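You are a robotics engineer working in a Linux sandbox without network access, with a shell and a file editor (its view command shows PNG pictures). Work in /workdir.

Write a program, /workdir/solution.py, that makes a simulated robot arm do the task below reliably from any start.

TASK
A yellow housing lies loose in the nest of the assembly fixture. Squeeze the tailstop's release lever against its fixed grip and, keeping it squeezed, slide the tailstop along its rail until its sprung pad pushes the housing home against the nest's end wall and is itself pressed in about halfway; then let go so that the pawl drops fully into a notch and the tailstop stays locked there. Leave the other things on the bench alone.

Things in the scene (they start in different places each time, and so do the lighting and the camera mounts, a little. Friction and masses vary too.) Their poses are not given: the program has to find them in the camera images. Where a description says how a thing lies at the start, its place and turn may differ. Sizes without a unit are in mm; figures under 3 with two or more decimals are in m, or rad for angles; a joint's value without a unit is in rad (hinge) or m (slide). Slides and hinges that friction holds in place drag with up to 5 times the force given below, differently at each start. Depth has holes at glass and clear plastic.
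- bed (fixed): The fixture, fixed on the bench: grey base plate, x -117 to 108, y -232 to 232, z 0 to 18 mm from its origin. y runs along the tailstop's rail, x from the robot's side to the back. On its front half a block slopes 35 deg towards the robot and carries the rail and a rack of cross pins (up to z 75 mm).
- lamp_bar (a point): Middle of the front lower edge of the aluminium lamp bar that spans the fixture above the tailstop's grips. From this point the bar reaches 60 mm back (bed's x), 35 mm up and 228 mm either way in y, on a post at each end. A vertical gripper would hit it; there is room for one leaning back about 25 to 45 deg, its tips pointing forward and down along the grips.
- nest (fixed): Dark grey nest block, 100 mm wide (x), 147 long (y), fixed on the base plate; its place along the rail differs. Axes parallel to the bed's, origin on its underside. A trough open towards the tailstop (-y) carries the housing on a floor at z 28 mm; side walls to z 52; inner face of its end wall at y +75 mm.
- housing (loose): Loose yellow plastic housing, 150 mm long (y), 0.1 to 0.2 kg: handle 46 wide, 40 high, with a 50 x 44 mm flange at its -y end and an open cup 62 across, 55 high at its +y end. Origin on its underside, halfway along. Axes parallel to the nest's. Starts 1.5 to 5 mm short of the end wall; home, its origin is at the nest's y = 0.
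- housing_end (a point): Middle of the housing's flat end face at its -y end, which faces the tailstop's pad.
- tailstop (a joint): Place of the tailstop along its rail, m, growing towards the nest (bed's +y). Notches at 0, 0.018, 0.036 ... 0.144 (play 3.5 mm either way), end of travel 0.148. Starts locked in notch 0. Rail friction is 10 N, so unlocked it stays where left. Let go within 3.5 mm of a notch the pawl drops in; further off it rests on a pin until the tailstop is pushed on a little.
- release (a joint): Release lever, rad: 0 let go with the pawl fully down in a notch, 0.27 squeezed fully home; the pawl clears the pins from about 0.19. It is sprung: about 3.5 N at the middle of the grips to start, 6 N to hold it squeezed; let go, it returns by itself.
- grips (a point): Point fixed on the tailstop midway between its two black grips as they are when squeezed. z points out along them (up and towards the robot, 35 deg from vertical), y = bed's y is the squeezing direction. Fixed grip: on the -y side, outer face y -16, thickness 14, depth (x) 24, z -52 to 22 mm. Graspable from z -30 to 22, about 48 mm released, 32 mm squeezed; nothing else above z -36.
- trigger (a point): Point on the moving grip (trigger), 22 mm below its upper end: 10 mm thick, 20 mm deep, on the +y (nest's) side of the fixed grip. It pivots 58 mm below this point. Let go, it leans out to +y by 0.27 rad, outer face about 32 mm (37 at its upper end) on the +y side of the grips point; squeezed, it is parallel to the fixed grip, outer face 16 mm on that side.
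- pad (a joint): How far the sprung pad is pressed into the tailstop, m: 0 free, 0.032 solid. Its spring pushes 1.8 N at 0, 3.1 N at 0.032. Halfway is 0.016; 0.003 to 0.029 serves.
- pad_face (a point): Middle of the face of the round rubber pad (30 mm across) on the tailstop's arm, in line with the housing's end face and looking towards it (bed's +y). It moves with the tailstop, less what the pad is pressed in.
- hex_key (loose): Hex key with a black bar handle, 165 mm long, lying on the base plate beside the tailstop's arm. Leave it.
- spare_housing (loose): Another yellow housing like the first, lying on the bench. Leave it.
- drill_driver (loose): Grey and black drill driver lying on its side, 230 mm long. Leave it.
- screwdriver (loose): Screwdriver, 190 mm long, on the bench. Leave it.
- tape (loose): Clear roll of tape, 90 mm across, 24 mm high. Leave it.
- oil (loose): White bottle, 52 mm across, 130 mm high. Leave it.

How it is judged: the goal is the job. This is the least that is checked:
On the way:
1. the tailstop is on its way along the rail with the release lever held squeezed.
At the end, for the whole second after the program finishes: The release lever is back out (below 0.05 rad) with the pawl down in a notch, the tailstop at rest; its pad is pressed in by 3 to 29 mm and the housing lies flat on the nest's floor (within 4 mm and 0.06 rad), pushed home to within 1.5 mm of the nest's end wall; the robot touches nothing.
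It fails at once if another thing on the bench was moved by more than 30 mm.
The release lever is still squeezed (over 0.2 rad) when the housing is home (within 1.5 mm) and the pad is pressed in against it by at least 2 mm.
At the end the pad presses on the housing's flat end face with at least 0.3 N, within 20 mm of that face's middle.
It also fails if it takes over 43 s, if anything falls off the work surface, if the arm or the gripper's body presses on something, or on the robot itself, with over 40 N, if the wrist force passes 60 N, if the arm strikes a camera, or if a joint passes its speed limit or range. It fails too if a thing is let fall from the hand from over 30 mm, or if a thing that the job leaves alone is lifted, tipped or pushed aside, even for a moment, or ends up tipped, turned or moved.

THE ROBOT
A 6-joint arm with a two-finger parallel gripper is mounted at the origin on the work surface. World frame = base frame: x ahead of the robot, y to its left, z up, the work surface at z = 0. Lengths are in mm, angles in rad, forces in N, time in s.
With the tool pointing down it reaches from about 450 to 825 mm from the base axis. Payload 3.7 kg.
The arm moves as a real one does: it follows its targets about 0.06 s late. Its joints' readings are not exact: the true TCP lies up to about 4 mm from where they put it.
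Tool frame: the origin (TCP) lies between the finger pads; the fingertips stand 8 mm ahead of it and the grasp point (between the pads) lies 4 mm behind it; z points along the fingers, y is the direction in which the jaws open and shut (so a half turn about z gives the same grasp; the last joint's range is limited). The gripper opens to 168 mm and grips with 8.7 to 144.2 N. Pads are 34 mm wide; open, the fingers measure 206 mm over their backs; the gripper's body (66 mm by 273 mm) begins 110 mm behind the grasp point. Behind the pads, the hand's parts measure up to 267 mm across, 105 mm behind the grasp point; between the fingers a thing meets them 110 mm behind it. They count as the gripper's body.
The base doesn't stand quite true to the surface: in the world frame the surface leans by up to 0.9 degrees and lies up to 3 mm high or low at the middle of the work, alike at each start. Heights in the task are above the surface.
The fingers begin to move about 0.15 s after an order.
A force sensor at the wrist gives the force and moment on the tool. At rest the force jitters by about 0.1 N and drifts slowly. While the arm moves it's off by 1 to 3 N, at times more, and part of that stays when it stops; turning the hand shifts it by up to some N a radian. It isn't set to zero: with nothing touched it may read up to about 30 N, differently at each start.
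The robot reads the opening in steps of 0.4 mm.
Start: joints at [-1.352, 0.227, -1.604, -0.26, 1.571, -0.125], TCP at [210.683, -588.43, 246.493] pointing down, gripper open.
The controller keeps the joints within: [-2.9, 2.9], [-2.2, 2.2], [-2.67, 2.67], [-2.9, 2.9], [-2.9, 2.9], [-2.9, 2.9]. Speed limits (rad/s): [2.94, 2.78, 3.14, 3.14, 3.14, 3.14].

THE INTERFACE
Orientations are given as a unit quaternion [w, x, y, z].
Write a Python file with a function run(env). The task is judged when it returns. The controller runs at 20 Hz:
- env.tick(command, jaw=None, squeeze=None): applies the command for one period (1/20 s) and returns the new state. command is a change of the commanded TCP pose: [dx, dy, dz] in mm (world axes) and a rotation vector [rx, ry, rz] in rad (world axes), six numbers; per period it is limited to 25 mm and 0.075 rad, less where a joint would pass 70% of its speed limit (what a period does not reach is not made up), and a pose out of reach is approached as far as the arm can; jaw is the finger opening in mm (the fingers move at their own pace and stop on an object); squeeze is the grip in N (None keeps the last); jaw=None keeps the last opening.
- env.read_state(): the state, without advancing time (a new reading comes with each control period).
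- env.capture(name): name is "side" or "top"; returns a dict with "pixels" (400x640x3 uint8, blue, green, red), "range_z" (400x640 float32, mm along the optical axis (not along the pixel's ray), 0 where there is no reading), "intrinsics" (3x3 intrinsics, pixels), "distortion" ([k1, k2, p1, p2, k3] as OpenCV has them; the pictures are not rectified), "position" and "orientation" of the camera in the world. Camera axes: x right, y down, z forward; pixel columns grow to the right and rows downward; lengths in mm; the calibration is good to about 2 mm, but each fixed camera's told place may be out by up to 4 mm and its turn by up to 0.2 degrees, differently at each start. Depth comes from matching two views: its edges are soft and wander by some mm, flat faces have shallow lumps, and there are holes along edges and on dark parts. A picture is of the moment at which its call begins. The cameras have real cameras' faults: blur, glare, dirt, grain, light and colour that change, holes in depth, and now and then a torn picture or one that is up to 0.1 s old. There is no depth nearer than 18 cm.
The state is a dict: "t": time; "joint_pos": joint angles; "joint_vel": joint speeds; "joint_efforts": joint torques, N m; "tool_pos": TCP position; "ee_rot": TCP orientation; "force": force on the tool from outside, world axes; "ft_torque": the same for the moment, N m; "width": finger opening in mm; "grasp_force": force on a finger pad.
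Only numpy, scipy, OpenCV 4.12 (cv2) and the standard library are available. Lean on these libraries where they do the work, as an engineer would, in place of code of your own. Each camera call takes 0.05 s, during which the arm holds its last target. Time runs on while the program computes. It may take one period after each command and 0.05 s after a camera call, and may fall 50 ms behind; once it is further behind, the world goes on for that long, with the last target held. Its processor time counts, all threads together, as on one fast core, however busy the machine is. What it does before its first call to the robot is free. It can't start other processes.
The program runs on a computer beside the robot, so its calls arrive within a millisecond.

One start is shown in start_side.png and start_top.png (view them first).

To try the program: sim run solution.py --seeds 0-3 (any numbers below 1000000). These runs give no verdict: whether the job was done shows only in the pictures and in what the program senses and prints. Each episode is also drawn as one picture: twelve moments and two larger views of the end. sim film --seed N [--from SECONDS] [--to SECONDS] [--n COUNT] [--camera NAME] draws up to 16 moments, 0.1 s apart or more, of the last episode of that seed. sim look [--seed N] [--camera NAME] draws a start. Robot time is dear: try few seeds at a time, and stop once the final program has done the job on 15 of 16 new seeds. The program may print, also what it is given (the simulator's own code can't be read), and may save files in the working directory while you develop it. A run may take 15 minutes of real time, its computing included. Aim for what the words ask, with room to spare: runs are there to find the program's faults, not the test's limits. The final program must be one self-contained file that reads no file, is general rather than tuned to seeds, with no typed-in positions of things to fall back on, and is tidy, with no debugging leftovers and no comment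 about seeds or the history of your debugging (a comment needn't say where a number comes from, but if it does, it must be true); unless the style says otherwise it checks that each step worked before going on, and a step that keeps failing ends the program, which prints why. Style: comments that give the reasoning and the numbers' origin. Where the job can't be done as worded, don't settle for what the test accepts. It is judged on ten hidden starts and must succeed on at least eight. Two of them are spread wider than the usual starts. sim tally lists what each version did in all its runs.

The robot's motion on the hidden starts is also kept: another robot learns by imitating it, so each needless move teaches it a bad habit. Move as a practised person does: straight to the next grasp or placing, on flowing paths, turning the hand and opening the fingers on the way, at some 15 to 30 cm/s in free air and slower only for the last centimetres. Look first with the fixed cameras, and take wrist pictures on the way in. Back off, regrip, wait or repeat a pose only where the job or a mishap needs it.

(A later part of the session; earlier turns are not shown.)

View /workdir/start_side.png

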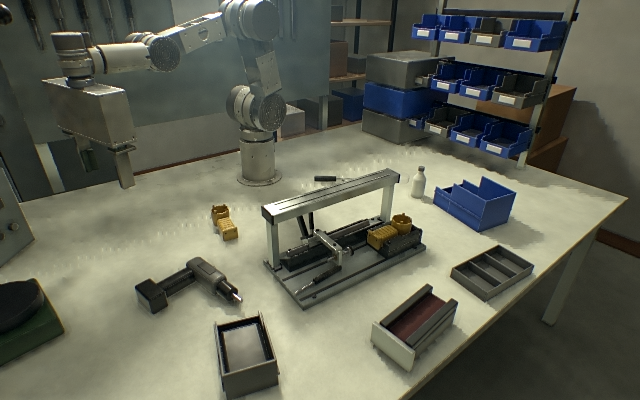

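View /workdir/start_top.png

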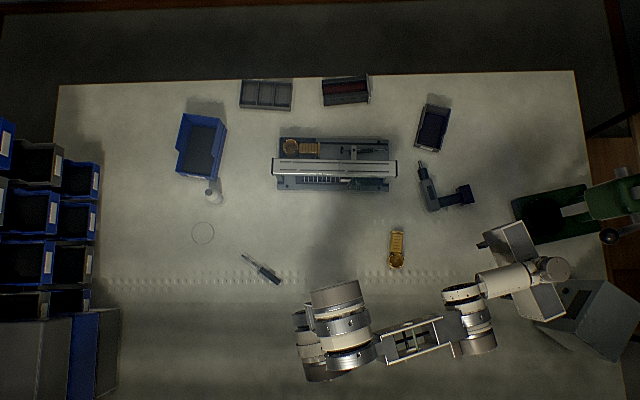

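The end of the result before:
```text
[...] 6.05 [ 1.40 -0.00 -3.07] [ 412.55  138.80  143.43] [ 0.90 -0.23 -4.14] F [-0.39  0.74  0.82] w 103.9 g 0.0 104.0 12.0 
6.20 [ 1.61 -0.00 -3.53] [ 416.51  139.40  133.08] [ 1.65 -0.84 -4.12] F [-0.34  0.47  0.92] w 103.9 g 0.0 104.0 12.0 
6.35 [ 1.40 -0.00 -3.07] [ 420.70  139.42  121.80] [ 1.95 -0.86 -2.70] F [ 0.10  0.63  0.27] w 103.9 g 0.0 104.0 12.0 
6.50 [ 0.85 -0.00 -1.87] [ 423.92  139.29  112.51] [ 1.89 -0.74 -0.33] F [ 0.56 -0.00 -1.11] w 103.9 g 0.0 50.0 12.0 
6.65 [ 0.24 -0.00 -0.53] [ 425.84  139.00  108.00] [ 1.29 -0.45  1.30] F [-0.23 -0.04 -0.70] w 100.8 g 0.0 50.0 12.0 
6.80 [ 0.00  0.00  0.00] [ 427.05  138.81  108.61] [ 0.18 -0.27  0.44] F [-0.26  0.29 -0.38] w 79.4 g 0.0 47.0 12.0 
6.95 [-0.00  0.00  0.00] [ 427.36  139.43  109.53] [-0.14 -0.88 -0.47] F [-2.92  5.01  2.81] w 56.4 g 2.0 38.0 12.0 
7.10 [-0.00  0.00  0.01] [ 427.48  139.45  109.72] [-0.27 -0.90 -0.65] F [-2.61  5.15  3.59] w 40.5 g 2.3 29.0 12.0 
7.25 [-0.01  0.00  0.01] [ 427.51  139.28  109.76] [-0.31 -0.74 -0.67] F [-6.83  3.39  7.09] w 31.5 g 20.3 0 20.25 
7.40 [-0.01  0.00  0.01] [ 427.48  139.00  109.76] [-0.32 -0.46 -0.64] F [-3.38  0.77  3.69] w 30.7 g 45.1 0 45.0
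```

```bash
cd /workdir; awk 'length>101{print FILENAME": "FNR}' solution.py; cat solution.py
```

```bash
cd /workdir; sim run solution.py --seeds 100-107 | grep -v drawn
```

```text
solution.py: 330
solution.py: 334
solution.py: 470
solution.py: 535
solution.py: 543
solution.py: 566
solution.py: 582
"""Clamp the housing in its nest with the tailstop.

Plan: find the fixture with both fixed cameras, read the gap between pad and housing in the top
view, choose the notch that presses the pad in nearest to halfway, squeeze the grips, slide, check
the place in the top view, let go while feeling the lever come back, and withdraw.

Units are mm, rad, N and s. "Bed frame" is the fixture's frame as the task describes it. Numbers
marked (task) are from the task's text; those marked (measured) are dimensions that the text leaves
out, taken from rectified camera pictures of the fixture and the hand.
"""
import itertools

import cv2
import numpy as np
from scipy.interpolate import BPoly
from scipy.ndimage import gaussian_filter1d
from scipy.optimize import least_squares
from scipy.spatial.transform import Rotation

DT = 0.05

# ---- The fixture, in the bed frame ----
PLATE = np.array([[-117.0, -232.0, 0.0], [108.0, 232.0, 18.0]])  # base plate's corners (task)
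BAR_SIZE = (456.0, 60.0)        # lamp bar's length and width (task)
BAR_X, BAR_TOP = -71.5, 209.0   # its centre line and top face (measured)
# A black screw on top of the tailstop's bright arm is the landmark for the tailstop's place.
# Its y is for the middle of notch 0, found by letting go at places either side of a notch. The
# tailstop starts some mm off that middle, so notches are counted from here, not from its start.
SCREW = np.array([31.5, -83.0, 97.0])           # x and z (measured)
SCREW_TO_GRIPS = np.array([-144.5, -9.5, 6.0])  # (measured)
SCREW_TO_PAD = 52.0             # along y to the free pad's face; set by pressing the pad solid
HOUSING_X = 38.0                # the trough's centre line (measured)
HOUSING_TOP = 92.0              # between handle (86) and cup (101): plate 18 + floor 28 + 40 or 55
HOUSING_SHORT = 3.25            # starts 1.5 to 5 short of home (task)
GRIPS_LEAN = np.radians(35.0)   # towards the robot (task)
PITCH, LAST_NOTCH = 18.0, 8     # the rack (task)
PAD_HALF, PAD_RANGE = 16.0, (3.0, 29.0)  # (task)
SQUEEZED = 32.0                 # width over the squeezed grips (task)


class Failure(Exception):
    """A step did not work; the text says why."""


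def rotation(quat):
    return Rotation.from_quat(np.roll(quat, -1))


# ---------------------------------------------------------------- seeing

class Frame:
    """The bed frame's pose in the world."""

    def __init__(self, origin, yaw, slope):
        # The fixture stands on the bench, so it shares the bench's slope (dz/dx, dz/dy).
        self.rot = Rotation.from_rotvec([slope[1], -slope[0], 0]) * Rotation.from_rotvec([0, 0, yaw])
        self.axes = self.rot.as_matrix()
        self.origin = np.asarray(origin, float)

    def to_world(self, points):
        return np.asarray(points) @ self.axes.T + self.origin

    def from_world(self, points):
        return (np.asarray(points) - self.origin) @ self.axes


class View:
    """Three pictures from one fixed camera; their median drops a torn one and calms the grain."""

    def __init__(self, env, name):
        shots = [env.capture(name) for _ in range(3)]
        self.pixels = self._median([s["pixels"] for s in shots]).astype(np.float32)
        self.depth = self._median([s["range_z"] for s in shots])
        self.matrix, self.distortion = shots[0]["intrinsics"], shots[0]["distortion"]
        self.eye, self.axes = shots[0]["position"], rotation(shots[0]["orientation"]).as_matrix()
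        # The square root evens out the contrast of edges in light and in shade.
        self.grey = np.sqrt(cv2.cvtColor(self.pixels, cv2.COLOR_BGR2GRAY))

    @staticmethod
    def _median(images):
        a, b, c = images
        return np.maximum(np.minimum(a, b), np.minimum(np.maximum(a, b), c))

    def cloud(self):
        """World points of every second pixel that has depth."""
        v, u = 2 * np.array(np.nonzero(self.depth[::2, ::2]))
        rays = cv2.undistortPoints(np.c_[u, v].astype(float), self.matrix, self.distortion)[:, 0]
        return (np.c_[rays, np.ones(len(rays))] * self.depth[v, u, None]) @ self.axes.T + self.eye

    def project(self, points):
        local = (points.reshape(-1, 3) - self.eye) @ self.axes
        pixels = cv2.projectPoints(local, np.zeros(3), np.zeros(3), self.matrix, self.distortion)[0]
        return pixels.reshape(points.shape[:-1] + (2,))

    def plan(self, image, bed, xs, ys, z):
        """The image redrawn on the bed's plane of height z: rows are xs, columns are ys."""
        x, y = np.meshgrid(xs, ys, indexing="ij")
        where = self.project(bed.to_world(np.dstack([x, y, np.full(x.shape, z)])))
        return cv2.remap(image, where.astype(np.float32), None, cv2.INTER_CUBIC)


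def bench_plane(cloud):
    """(a, b, c) of z = a x + b y + c, fitted to the bench in front of the robot."""
    x, y, z = cloud.T
    points = cloud[(x > 300) & (x < 850) & (abs(y) < 450) & (abs(z) < 30)]
    if len(points) < 500:
        raise Failure("the bench does not show in the depth picture")
    design = np.c_[points[:, :2], np.ones(len(points))]
    keep = np.ones(len(points), bool)
    for tolerance in (10, 7, 5, 5):  # ends well under the 18 mm plate, which must drop out
        plane = np.linalg.lstsq(design[keep], points[keep, 2], rcond=None)[0]
        keep = abs(design @ plane - points[:, 2]) < tolerance
    return plane


def rough_pose(cloud, plane):
    """The bed's (x, y, yaw) from the lamp bar, the only long, narrow thing at its height."""
    height = cloud[:, 2] - cloud[:, :2] @ plane[:2] - plane[2]
    points = cloud[(abs(height - BAR_TOP) < 25) & (abs(cloud[:, :2]).max(1) < 1200), :2]
    cells = ((points + 1200) // 10).astype(int)
    grid = np.zeros((240, 240), np.uint8)
    grid[cells[:, 0], cells[:, 1]] = 1
    _, labels = cv2.connectedComponents(cv2.dilate(grid, np.ones((5, 5))))  # bridges depth holes
    labels = labels[cells[:, 0], cells[:, 1]]
    for label in np.unique(labels):
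        blob = points[labels == label]
        if len(blob) < 150:  # the whole bar gives about 500
            continue
        along = cv2.fitLine(blob.astype(np.float32), cv2.DIST_HUBER, 0, 0.01, 0.01)[:2, 0]
        along = along * np.sign(along[1])  # the bed's x points away from the robot
        axes = np.array([along, [along[1], -along[0]]], float)
        low, high = np.percentile(blob @ axes.T, [1, 99], axis=0)
        if np.all(abs(high - low - BAR_SIZE) < (50, 30)):
            return (*((low + high) / 2 - (0, BAR_X)) @ axes, np.arctan2(-along[0], along[1]))
    raise Failure("the lamp bar was not found in the top view")


def plate_outline(eye):
    """Pieces (n, 2, 3) of the plate's outline as seen from eye, and their outward directions."""
    pieces, outward = [], []
    for across, side in itertools.product((0, 1), (0, 1)):
        facing = (eye[across] > PLATE[side, across]) == side
        ends = PLATE + [[6, 6, 0], [-6, -6, 0]]  # short of the rounded corners
        ends[:, across] = PLATE[side, across]
        ends[:, 2] = PLATE[0 if facing else 1, 2]  # a face in view ends at its lower edge
        knots = np.linspace(*ends, int(np.linalg.norm(ends[1] - ends[0]) // 40) + 1)
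        pieces += zip(knots[:-1], knots[1:])
        outward += [np.eye(3)[across] * (2 * side - 1)] * (len(knots) - 1)
    return np.array(pieces), np.array(outward)


def plate_edges(view, bed, reach):
    """Look for the step from dark plate to light bench within reach pixels of each outline piece.

    Returns the pieces' middles (bed frame), the pixels where they were found and the edge normals.
    """
    pieces, outward = plate_outline(bed.from_world(view.eye))
    middles = pieces.mean(1)
    ends = view.project(bed.to_world(pieces))
    centre, span = ends.mean(1), ends[:, 1] - ends[:, 0]
    normal = span[:, ::-1] * (1, -1) / np.linalg.norm(span, axis=1, keepdims=True)
    out = view.project(bed.to_world(middles + 10 * outward)) - centre
    normal *= np.sign((out * normal).sum(1, keepdims=True))
    offsets = np.arange(-reach - 1, reach + 1.01, 0.25)
    shares = np.linspace(-0.5, 0.5, 12)
    where = (centre[:, None, None] + offsets[:, None, None] * normal[:, None, None]
             + shares[:, None] * span[:, None, None]).astype(np.float32)
    profiles = cv2.remap(view.grey, where.reshape(-1, len(shares), 2), None, cv2.INTER_LINEAR)
    slopes = gaussian_filter1d(profiles.mean(1).reshape(len(pieces), -1), 2, order=1)[:, 4:-4]
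    best = slopes.argmax(1)
    good = (best > 0) & (best < slopes.shape[1] - 1) & (slopes.max(1) > 0.06)
    found = centre + offsets[4 + best, None] * normal
    return middles[good], found[good], normal[good]


def find_bed(top, side):
    """The bed's pose as the top camera sees it: roughly from the lamp bar, finely from the plate."""
    cloud = top.cloud()
    top_plane = bench_plane(cloud)
    pose = np.array(rough_pose(cloud, top_plane))
    plane = (top_plane + bench_plane(side.cloud())) / 2
    # Depth puts the bench some mm out, and the bench lies within a few mm of 0 (task): go between.
    level = 0.5 * plane @ (pose[0], pose[1], 1)

    def frame(pose):
        return Frame((pose[0], pose[1], level), pose[2], plane)

    def misses(pose, model, found, normal):
        return ((top.project(frame(pose).to_world(model)) - found) * normal).sum(1)

    for reach in (4, 2, 2):  # pixels of about 4 mm
        edges = plate_edges(top, frame(pose), reach)
        if len(edges[0]) < 12:
            raise Failure("the base plate's edges do not show")
        # A robust loss, because some pieces find a shadow's edge or the lamp bar instead.
        pose = least_squares(misses, pose, args=edges, loss="cauchy", f_scale=0.4, x_scale="jac").x
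    if np.sum(abs(misses(pose, *edges)) < 0.7) < 12:  # of 32 pieces
        raise Failure("the base plate's outline does not fit the top view")
    return frame(pose)


def best_match(picture, template):
    """Score and (row, column) of the template's best match; a match on the rim scores 0."""
    scores = cv2.matchTemplate(picture, template.astype(np.float32), cv2.TM_CCOEFF_NORMED)
    row, column = np.unravel_index(scores.argmax(), scores.shape)
    inside = 0 < row < scores.shape[0] - 1 and 0 < column < scores.shape[1] - 1
    return scores[row, column] * inside, (row, column)


def find_screw(top, bed, near):
    """The screw on the tailstop's arm (bed frame), looked for within 10 mm of y = near."""
    xs, ys = SCREW[0] + np.arange(-18, 18.1, 0.5), near + np.arange(-18, 18.1, 0.5)
    x, y = np.mgrid[-8:8.1:0.5, -8:8.1:0.5]  # stays on the arm, which is 22 wide
    dot = -np.exp(-(x * x + y * y) / (2 * 3.0 ** 2))
    score, (row, column) = best_match(top.plan(top.grey, bed, xs, ys, SCREW[2]), dot)
    if score < 0.6:
        raise Failure("the tailstop's arm is not to be seen where it should be")
    return np.array([xs[row] + 8, ys[column] + 8, SCREW[2]])


def sight_grips(side, bed, grips):
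    """Improve the world position of the grips point by their black V in the side view.

    Each camera's told pose is out by some mm (task), so the answer lies midway between the two.
    If the V does not show, the top view's estimate alone is still within what the fingers allow.
    """
    def box(*ranges):
        return np.array(list(itertools.product(*ranges)), float)

    # Their parts that stand clear (task); narrowed, because their corners are rounded.
    pivot = np.array([0, 11, -58])
    fixed = box((-9, 9), (-14, -4), (-36, 22))
    trigger = Rotation.from_rotvec([-0.27, 0, 0]).apply(box((-7, 7), (8, 14), (-36, 22)) - pivot)
    leaning = bed.rot * Rotation.from_rotvec([0, -GRIPS_LEAN, 0])
    zoom, centre = 4, side.project(grips[None])[0]
    template = np.ones((26 * zoom, 26 * zoom), np.float32)
    for part in (fixed, trigger + pivot):
        corners = (side.project(grips + leaning.apply(part)) - centre + 13) * zoom - 0.5
        cv2.fillConvexPoly(template, cv2.convexHull(np.rint(corners).astype(np.int32)), 0)
    patch = cv2.resize(cv2.getRectSubPix(side.grey, (38, 38), tuple(centre)), None, fx=zoom, fy=zoom)
    score, (row, column) = best_match(patch, cv2.GaussianBlur(template, (0, 0), 2))
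    if score < 0.6:
        return grips
    shift = (np.array([column, row]) / zoom - 6) / side.matrix[0, 0]
    return grips + 0.5 * side.axes[:, :2] @ shift * ((grips - side.eye) @ side.axes[:, 2])


def find_housing_end(top, bed):
    """y of the housing's end face, from matching its whole yellow shape along the trough."""
    yellow = top.pixels[..., 2] - top.pixels[..., 0]
    ys = np.arange(-40, 270.0)
    picture = top.plan(yellow, bed, HOUSING_X + np.arange(-44, 45.0), ys, HOUSING_TOP)
    # The housing from above, y from its end face: widths (task), lengths (measured).
    x, y = np.mgrid[-36:37, -12:160]
    radius = np.hypot(x, y - 119)
    shape = (1.0 * ((abs(x) <= 25) & (y >= 0) & (y <= 8))
             + 1.0 * ((abs(x) <= 22) & (y > 10) & (y <= 84))
             + 0.5 * (radius <= 31) + 0.5 * (abs(radius - 28.5) <= 2.5))
    score, (_, column) = best_match(picture, cv2.GaussianBlur(shape, (0, 0), 2))
    if score < 0.5:
        raise Failure("the housing is not to be seen in the nest")
    return ys[12] + column


# ---------------------------------------------------------------- planning

# The arm's lengths, fitted to its logged joint angles and TCP poses.
SHOULDER_HEIGHT, SIDE_OFFSET = 309.58, 78.0
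UPPER_ARM, FOREARM, WRIST, TOOL = 334.6, 325.74, 230.16, 305.39
ELBOW_MAX = 2.67 - 0.03         # its limit (task), less about 10 mm of reach for corrections
# The nearest part of the hand to the lamp bar is the plate that carries each finger (measured).
CARRIER_HALF_WIDTH, CARRIER_BEHIND = 30.0, 95.0
BAR_ROOM = 11.0                 # kept from the bar: the cameras' and the arm's errors together
FREE_SPEED = 300.0              # mm/s at the fastest, in free air
WITHDRAW = 45.0                 # mm back along the way in, which takes the tips off the grips


def leaning_back(angle):
    """Unit vector in the bed frame, tipped from the vertical towards the robot."""
    return np.array([-np.sin(angle), 0.0, np.cos(angle)])


def smooth(share):
    """Minimum-jerk easing from 0 to 1; its peak rate is 1.875 times the mean."""
    s = np.clip(share, 0, 1)
    return s ** 3 * (10 - 15 * s + 6 * s * s)


def eased(length, peak_speed):
    """Shares from 0 to 1, one per period, that cover length with a minimum-jerk speed."""
    count = max(6, int(np.ceil(1.875 * abs(length) / peak_speed / DT)))
    return smooth(np.linspace(0, 1, count + 1))


def elbow_bend(points, turns):
    """The size of joint 3's angle for TCP poses in the world, with the wrist as it starts."""
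    tool = turns.apply([0, 0, 1])
    wrist = points - TOOL * tool
    radius = np.sqrt(np.maximum(wrist[:, 0] ** 2 + wrist[:, 1] ** 2 - SIDE_OFFSET ** 2, 1))
    heading = np.arctan2(wrist[:, 1], wrist[:, 0]) - np.arctan2(SIDE_OFFSET, radius)
    # The wrist link lies in the arm's plane, square to the tool.
    pitch = np.arctan2(tool[:, 0] * np.cos(heading) + tool[:, 1] * np.sin(heading), -tool[:, 2])
    span = np.hypot(radius - WRIST * np.cos(pitch),
                    wrist[:, 2] - WRIST * np.sin(pitch) - SHOULDER_HEIGHT)
    cosine = (span ** 2 - UPPER_ARM ** 2 - FOREARM ** 2) / (2 * UPPER_ARM * FOREARM)
    return np.arccos(np.clip(cosine, -1, 1))


class Route:
    """The TCP's way from its start to the grips, for a hand that ends up leaning back by lean."""

    def __init__(self, bed, start, start_turn, grips, lean):
        self.bed, self.start_turn, self.lean = bed, start_turn, lean
        # The TCP goes 6 mm below the grips point, or further out along the grips, which is nearer
        # the robot, if the bar asks for it. Beyond 8 mm out too little of the pads would be on the
        # grips, so a still steeper hand keeps that height and only shifts back.
        room = BAR_X - BAR_SIZE[1] / 2 - (SCREW + SCREW_TO_GRIPS)[0] - BAR_ROOM
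        ahead = room - CARRIER_HALF_WIDTH * np.cos(lean) + CARRIER_BEHIND * np.sin(lean)
        out = np.clip(-ahead / np.sin(GRIPS_LEAN), -6, 8) * leaning_back(GRIPS_LEAN)
        self.goal = grips + (min(out[0], ahead), 0, out[2])
        # One curve that ends in a straight entry, in line with the grips before the tips reach them.
        entry = leaning_back(np.radians(25))
        controls = np.array([bed.from_world(start), self.goal + 170 * entry, self.goal + 40 * entry])
        self.path = np.vstack([BPoly(controls[:, None], [0, 1])(np.linspace(0, 1, 200)), self.goal])
        self.along = np.r_[0, np.cumsum(np.linalg.norm(np.diff(self.path, axis=0), axis=1))]
        self.length = self.along[-1]

    def poses(self, shares):
        """Points (bed frame) and orientations (world) at these shares of the way."""
        points = np.column_stack([np.interp(shares * self.length, self.along, c) for c in self.path.T])
        # Tool y along the bed's -y is the one of the two like grasps that keeps joint 6 near 0.
        upright = self.bed.rot * Rotation.from_rotvec([np.pi, 0, 0])
        swing = (upright * self.start_turn.inv()).as_rotvec()
        swung = Rotation.from_rotvec(np.outer(np.sin(np.pi / 2 * np.minimum(shares / 0.85, 1)), swing))
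        # The lean comes late: further back on the way it would fold the elbow even more.
        leant = Rotation.from_rotvec(np.outer(-self.lean * shares ** 3, self.bed.axes[:, 1]))
        return points, leant * swung * self.start_turn

    def timing(self, start, speed):
        """Shares, one per period, from start to the end; slower than speed if the turn needs it."""
        def at(speed):
            return start + (1 - start) * eased((1 - start) * self.length, speed)

        # What a period asks beyond 0.075 rad is lost (task), so stay well under that.
        fastest = max(np.linalg.norm(turn) for _, _, turn in self.steps(at(speed)))
        return at(speed * min(1, 0.06 / fastest))

    def steps(self, shares):
        """(share reached, move, turn) for each period of a run through these shares."""
        points, turns = self.poses(shares)
        return zip(shares[1:], np.diff(points, axis=0), (turns[1:] * turns[:-1].inv()).as_rotvec())

    def within_reach(self, travel):
        """Whether the elbow allows the way in, the slide by travel, and the way out."""
        points, turns = self.poses(np.linspace(0, 1, 50))
        last = np.linspace(self.length, 0, 50) <= WITHDRAW
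        bends = [elbow_bend(self.bed.to_world(points), turns)]
        bends += [elbow_bend(self.bed.to_world(points + (0, y, 0)), turns)[last]
                  for y in (travel / 2, travel)]
        return np.concatenate(bends).max() < ELBOW_MAX


def plan_route(bed, state, grips, travel):
    """The route with the most lean, up to 30 deg, that the arm can follow.

    Leaning back draws the wrist in towards the shoulder. With the grips nearer to the base than
    about 520 mm the elbow would meet its limit, so there the hand has to stand steeper.
    """
    for lean in np.radians(np.arange(30, -1, -1)):
        route = Route(bed, state["tool_pos"], rotation(state["ee_rot"]), grips, lean)
        if route.within_reach(travel):
            return route
    raise Failure("the fixture stands too near the base for the hand to get at the grips")


# ---------------------------------------------------------------- moving

OPEN = 104.0            # 15 mm to spare beside the released trigger, whose top is 37 off centre
NEARLY_SHUT = 50.0      # down to here a hand up to 9 mm off centre meets only the sprung trigger
GENTLE = 12.0           # twice the lever's spring, and too weak to wrench an off-centre hand
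FIRM = 45.0             # a push of 50 N takes 25 off the trigger's finger; 6 must be left (task)
# Yielding, in mm per period and N. Force logs show about 80 N/mm across the rail and 5 along it;
# with the arm's lag, gain times stiffness has to stay near 0.25 or the hand starts to ring.
GIVE = np.array([0.003, 0.04, 0.003])
FLEX = 0.04             # mm/N by which the top view lags the arm's own readings in a push
PUSH_MAX = 58.0         # the rail may drag with 50 N and the pad adds 3; the wrist's limit is 60
TRIES = 3


class Hand:
    """The robot, with its steps, position and force in the bed frame."""

    def __init__(self, env, bed):
        self.env, self.bed = env, bed
        self.state = env.read_state()
        self.tare()

    def tare(self):
        self.zero = self.state["force"]

    @property
    def force(self):
        return (self.state["force"] - self.zero) @ self.bed.axes

    @property
    def position(self):
        return self.bed.from_world(self.state["tool_pos"])

    @property
    def along_rail(self):
        """The hand's y, allowing for the bending that the joints' readings miss."""
        return self.position[1] + FLEX * self.force[1]

    def step(self, move, turn=(0, 0, 0), jaw=None, squeeze=None):
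        self.state = self.env.tick(np.r_[self.bed.axes @ move, turn], jaw, squeeze)

    def give(self):
        """A step that yields to the force, beyond the sensor's error and the lever's 6 N in +y."""
        return GIVE * (self.force - np.clip(self.force, -2, (2, 7, 2)))


def enter(hand, route, start):
    """Follow the route from the share start to its end; returns the share of a knock, or None."""
    left = (1 - start) * route.length
    for share, move, turn in route.steps(route.timing(start, FREE_SPEED if start == 0 else 80)):
        before, left = left, (1 - share) * route.length
        # The fingers take 0.3 s to reach the trigger, about as long as the last 4 mm take.
        hand.step(move, turn, jaw=OPEN if left > 4 else NEARLY_SHUT, squeeze=GENTLE)
        if left < 100 and np.linalg.norm(hand.force) > 15:  # more than trigger and sensor error give
            return share
        # Turning the hand shifts the reading: zero it in free air, and once more before the grasp.
        if left >= 100 or left <= 10 < before:
            hand.tare()
    return None


def withdraw(hand, route, start=1.0, aside=(0, 0, 0)):
    """Go back along the route from the share start, with the fingers open; returns the new share."""
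    shares = eased(WITHDRAW, 100)
    back = start - shares * WITHDRAW / route.length
    for part, (_, move, turn) in zip(np.diff(shares), route.steps(back)):
        hand.step(move + part * np.array(aside), turn, jaw=OPEN)
    return back[-1]


def approach(hand, route):
    """Bring the open fingers round the grips."""
    share = 0
    for attempt in range(TRIES):
        share = enter(hand, route, share)
        if share is None:
            if np.linalg.norm(hand.position - route.goal) > 6 + 4 * attempt:
                raise Failure("the arm did not arrive at the grips")
            return
        # Only the lamp bar is near the way in, so try again further from it.
        share = withdraw(hand, route, share, aside=(-4, 0, 0))
    raise Failure("the hand keeps meeting something on its way to the grips")


def squeeze(hand):
    """Close gently, letting the grips centre the hand, then grip firmly."""
    for jaw in np.maximum(NEARLY_SHUT - 3 * np.arange(1, 30), 0):  # slowly, for the hand to yield
        hand.step(hand.give(), jaw=jaw, squeeze=GENTLE)
        if hand.state["width"] < SQUEEZED + 3:
            break
    for force in np.linspace(GENTLE, FIRM, 5)[1:]:
        hand.step(hand.give(), jaw=0, squeeze=force)
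    # 3 mm too wide would still leave the lever above 0.22 rad, where the pawl clears the pins.
    if not -5 < hand.state["width"] - SQUEEZED < 3:
        raise Failure(f"the fingers closed to {hand.state['width']:.0f} mm, not on the squeezed grips")


def slide(hand, distance):
    """Slide the tailstop by distance, yielding across the rail.

    The arm gives some mm under the rail's drag, so it is steered by where it is, not by a plan.
    """
    goal, way, step = hand.along_rail + distance, np.sign(distance), 0.0
    for _ in range(300):  # 15 s, enough for the longest slide against the hardest drag
        left = way * (goal - hand.along_rail)
        if left < 0.5:
            return
        load = np.linalg.norm(hand.force)
        # Up to 8 cm/s, slowing as the goal or the force limit comes near. It starts gently,
        # because a quick change of load along the rail also throws the arm across it.
        step = min(step + 0.3, 4.0, 0.2 * left + 0.2, 0.1 * (PUSH_MAX - load))
        hand.step(hand.give() * (1, 0, 1) + (0, way * step, 0))
        if hand.state["width"] < SQUEEZED - 8:
            raise Failure("the grips slipped out of the fingers")
    raise Failure("the tailstop will not slide")


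def let_go(hand):
    """Open the fingers; True if the trigger followed its finger right out, so the pawl is down.

    The trigger's top is 80 mm from its pivot (task): it swings out 21 mm with the pawl down, 17 mm
    at the least that serves (0.05 rad short), and 6 mm with the pawl on top of a pin.
    """
    def finger():
        return hand.along_rail + hand.state["width"] / 2

    start, swing = finger(), 0.0
    for jaw in np.minimum(SQUEEZED + 4 * np.arange(1, 30), OPEN):  # 2 mm a period for each finger
        hand.step((0, 0, 0), jaw=jaw)
        if hand.state["grasp_force"] > 0.3:
            swing = finger() - start
        elif finger() - start > 21:
            break
    print(f"Let go; the trigger swung out {swing:.1f} mm.")
    return 18.5 < swing < 28  # beyond that it was not the trigger that the finger felt


# ---------------------------------------------------------------- the job

def retried(look):
    """The result of look(), given fresh pictures a few times if it fails."""
    for _ in range(TRIES - 1):
        try:
            return look()
        except Failure:
            pass
    return look()


def survey(env):
    """The bed's pose, the grips point, the screw's y and the y of the housing's end."""
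    top, side = View(env, "top"), View(env, "side")
    bed = find_bed(top, side)
    screw = find_screw(top, bed, SCREW[1])
    grips = bed.from_world(sight_grips(side, bed, bed.to_world(screw + SCREW_TO_GRIPS)))
    return bed, grips, screw[1], find_housing_end(top, bed)


def notch_for(home):
    """The screw's y in the notch that presses the pad in nearest to halfway on an end face at home."""
    notch = round((home + PAD_HALF - SCREW_TO_PAD - SCREW[1]) / PITCH)
    if not 0 < notch <= LAST_NOTCH:
        raise Failure("no notch of the rack suits the housing's place")
    return SCREW[1] + notch * PITCH


def place(env, hand, screw, target):
    """Slide the squeezed tailstop, its screw at about y = screw, until the top view has it at target.

    Returns the y of the screw and of the housing's end as seen then.
    """
    def look():
        top = View(env, "top")
        return find_screw(top, hand.bed, screw)[1], find_housing_end(top, hand.bed)

    # Squeezing may have shifted the tailstop, so this begins with a look too.
    for _ in range(TRIES + 1):
        screw, end = retried(look)
        if abs(target - screw) <= 1.5:  # leaves 2 of the notch's 3.5 mm play for the camera's error
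            return screw, end
        slide(hand, target - screw)
        screw = target
    raise Failure("the tailstop does not come to its notch")


def clamp(env):
    bed, grips, screw, end = retried(lambda: survey(env))
    target = notch_for(end + HOUSING_SHORT)
    hand = Hand(env, bed)
    route = plan_route(bed, hand.state, grips, target - screw)
    print(f"Sliding {target - screw:.0f} mm, the hand leaning back {np.degrees(route.lean):.0f} deg.")
    approach(hand, route)

    # Should the pawl stay on a pin, the notch must lie a little further on or a little further back.
    for shift in (0, 3, -3):
        squeeze(hand)
        screw, home = place(env, hand, screw, target + shift)
        # Now that the housing is home its place is known better, and the next notch may suit better.
        if abs(target + SCREW_TO_PAD - home - PAD_HALF) > PITCH / 2 + 1:  # 1 for the camera's error
            target = notch_for(home)
            screw, home = place(env, hand, screw, target + shift)
        pressed = screw + SCREW_TO_PAD - home
        if not PAD_RANGE[0] < pressed < PAD_RANGE[1]:
            raise Failure(f"the pad would be pressed in by {pressed:.0f} mm")
        if let_go(hand):
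            withdraw(hand, route)
            print(f"Locked; the housing moved {home - end:.0f} mm and the pad is in {pressed:.0f} mm.")
            return
    raise Failure("the pawl does not drop into the notch")


def run(env):
    try:
        clamp(env)
    except Failure as failure:
        print(f"Stopped: {failure}.")
```

```text
seed 100: ran (10.65 s)
  peaks (forces smoothed over 0.04 s; joint_speed as a share of its limit): {'wrist_N': 31.71, 'joint_speed': 0.33}
  printed:
    Sliding 86 mm, the hand leaning back 15 deg.
    Let go; the trigger swung out 21.0 mm.
    Locked; the housing moved 5 mm and the pad is in 16 mm.
seed 101: ran (10.25 s)
  peaks (forces smoothed over 0.04 s; joint_speed as a share of its limit): {'wrist_N': 32.28, 'joint_speed': 0.48}
  printed:
    Sliding 106 mm, the hand leaning back 27 deg.
    Let go; the trigger swung out 21.2 mm.
    Locked; the housing moved 4 mm and the pad is in 17 mm.
seed 102: ran (9.4 s)
  peaks (forces smoothed over 0.04 s; joint_speed as a share of its limit): {'wrist_N': 29.62, 'joint_speed': 0.47}
  printed:
    Sliding 73 mm, the hand leaning back 26 deg.
    Let go; the trigger swung out 21.8 mm.
    Locked; the housing moved 3 mm and the pad is in 13 mm.
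seed 103: ran (8.3 s)
  peaks (forces smoothed over 0.04 s; joint_speed as a share of its limit): {'wrist_N': 18.28, 'joint_speed': 0.46}
  printed:
    Sliding 54 mm, the hand leaning back 30 deg.
    Let go; the trigger swung out 21.0 mm.
    Locked; the housing moved 4 mm and the pad is in 7 mm.
seed 104: ran (10.7 s)
  peaks (forces smoothed over 0.04 s; joint_speed as a share of its limit): {'wrist_N': 18.71, 'joint_speed': 0.45}
  printed:
    Sliding 106 mm, the hand leaning back 26 deg.
    Let go; the trigger swung out 21.1 mm.
    Locked; the housing moved 3 mm and the pad is in 26 mm.
seed 105: ran (9.8 s)
  peaks (forces smoothed over 0.04 s; joint_speed as a share of its limit): {'wrist_N': 21.62, 'joint_speed': 0.39}
  printed:
    Sliding 70 mm, the hand leaning back 18 deg.
    Let go; the trigger swung out 21.6 mm.
    Locked; the housing moved 4 mm and the pad is in 18 mm.
seed 106: ran (8.95 s)
  peaks (forces smoothed over 0.04 s; joint_speed as a share of its limit): {'wrist_N': 38.0, 'joint_speed': 0.42}
  printed:
    Sliding 70 mm, the hand leaning back 21 deg.
    Let go; the trigger swung out 21.0 mm.
    Locked; the housing moved 5 mm and the pad is in 24 mm.
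seed 107: ran (9.6 s)
  peaks (forces smoothed over 0.04 s; joint_speed as a share of its limit): {'wrist_N': 31.25, 'joint_speed': 0.46}
  printed:
    Sliding 52 mm, the hand leaning back 26 deg.
    Let go; the trigger swung out 21.6 mm.
    Locked; the housing moved 3 mm and the pad is in 8 mm.
8 run
```

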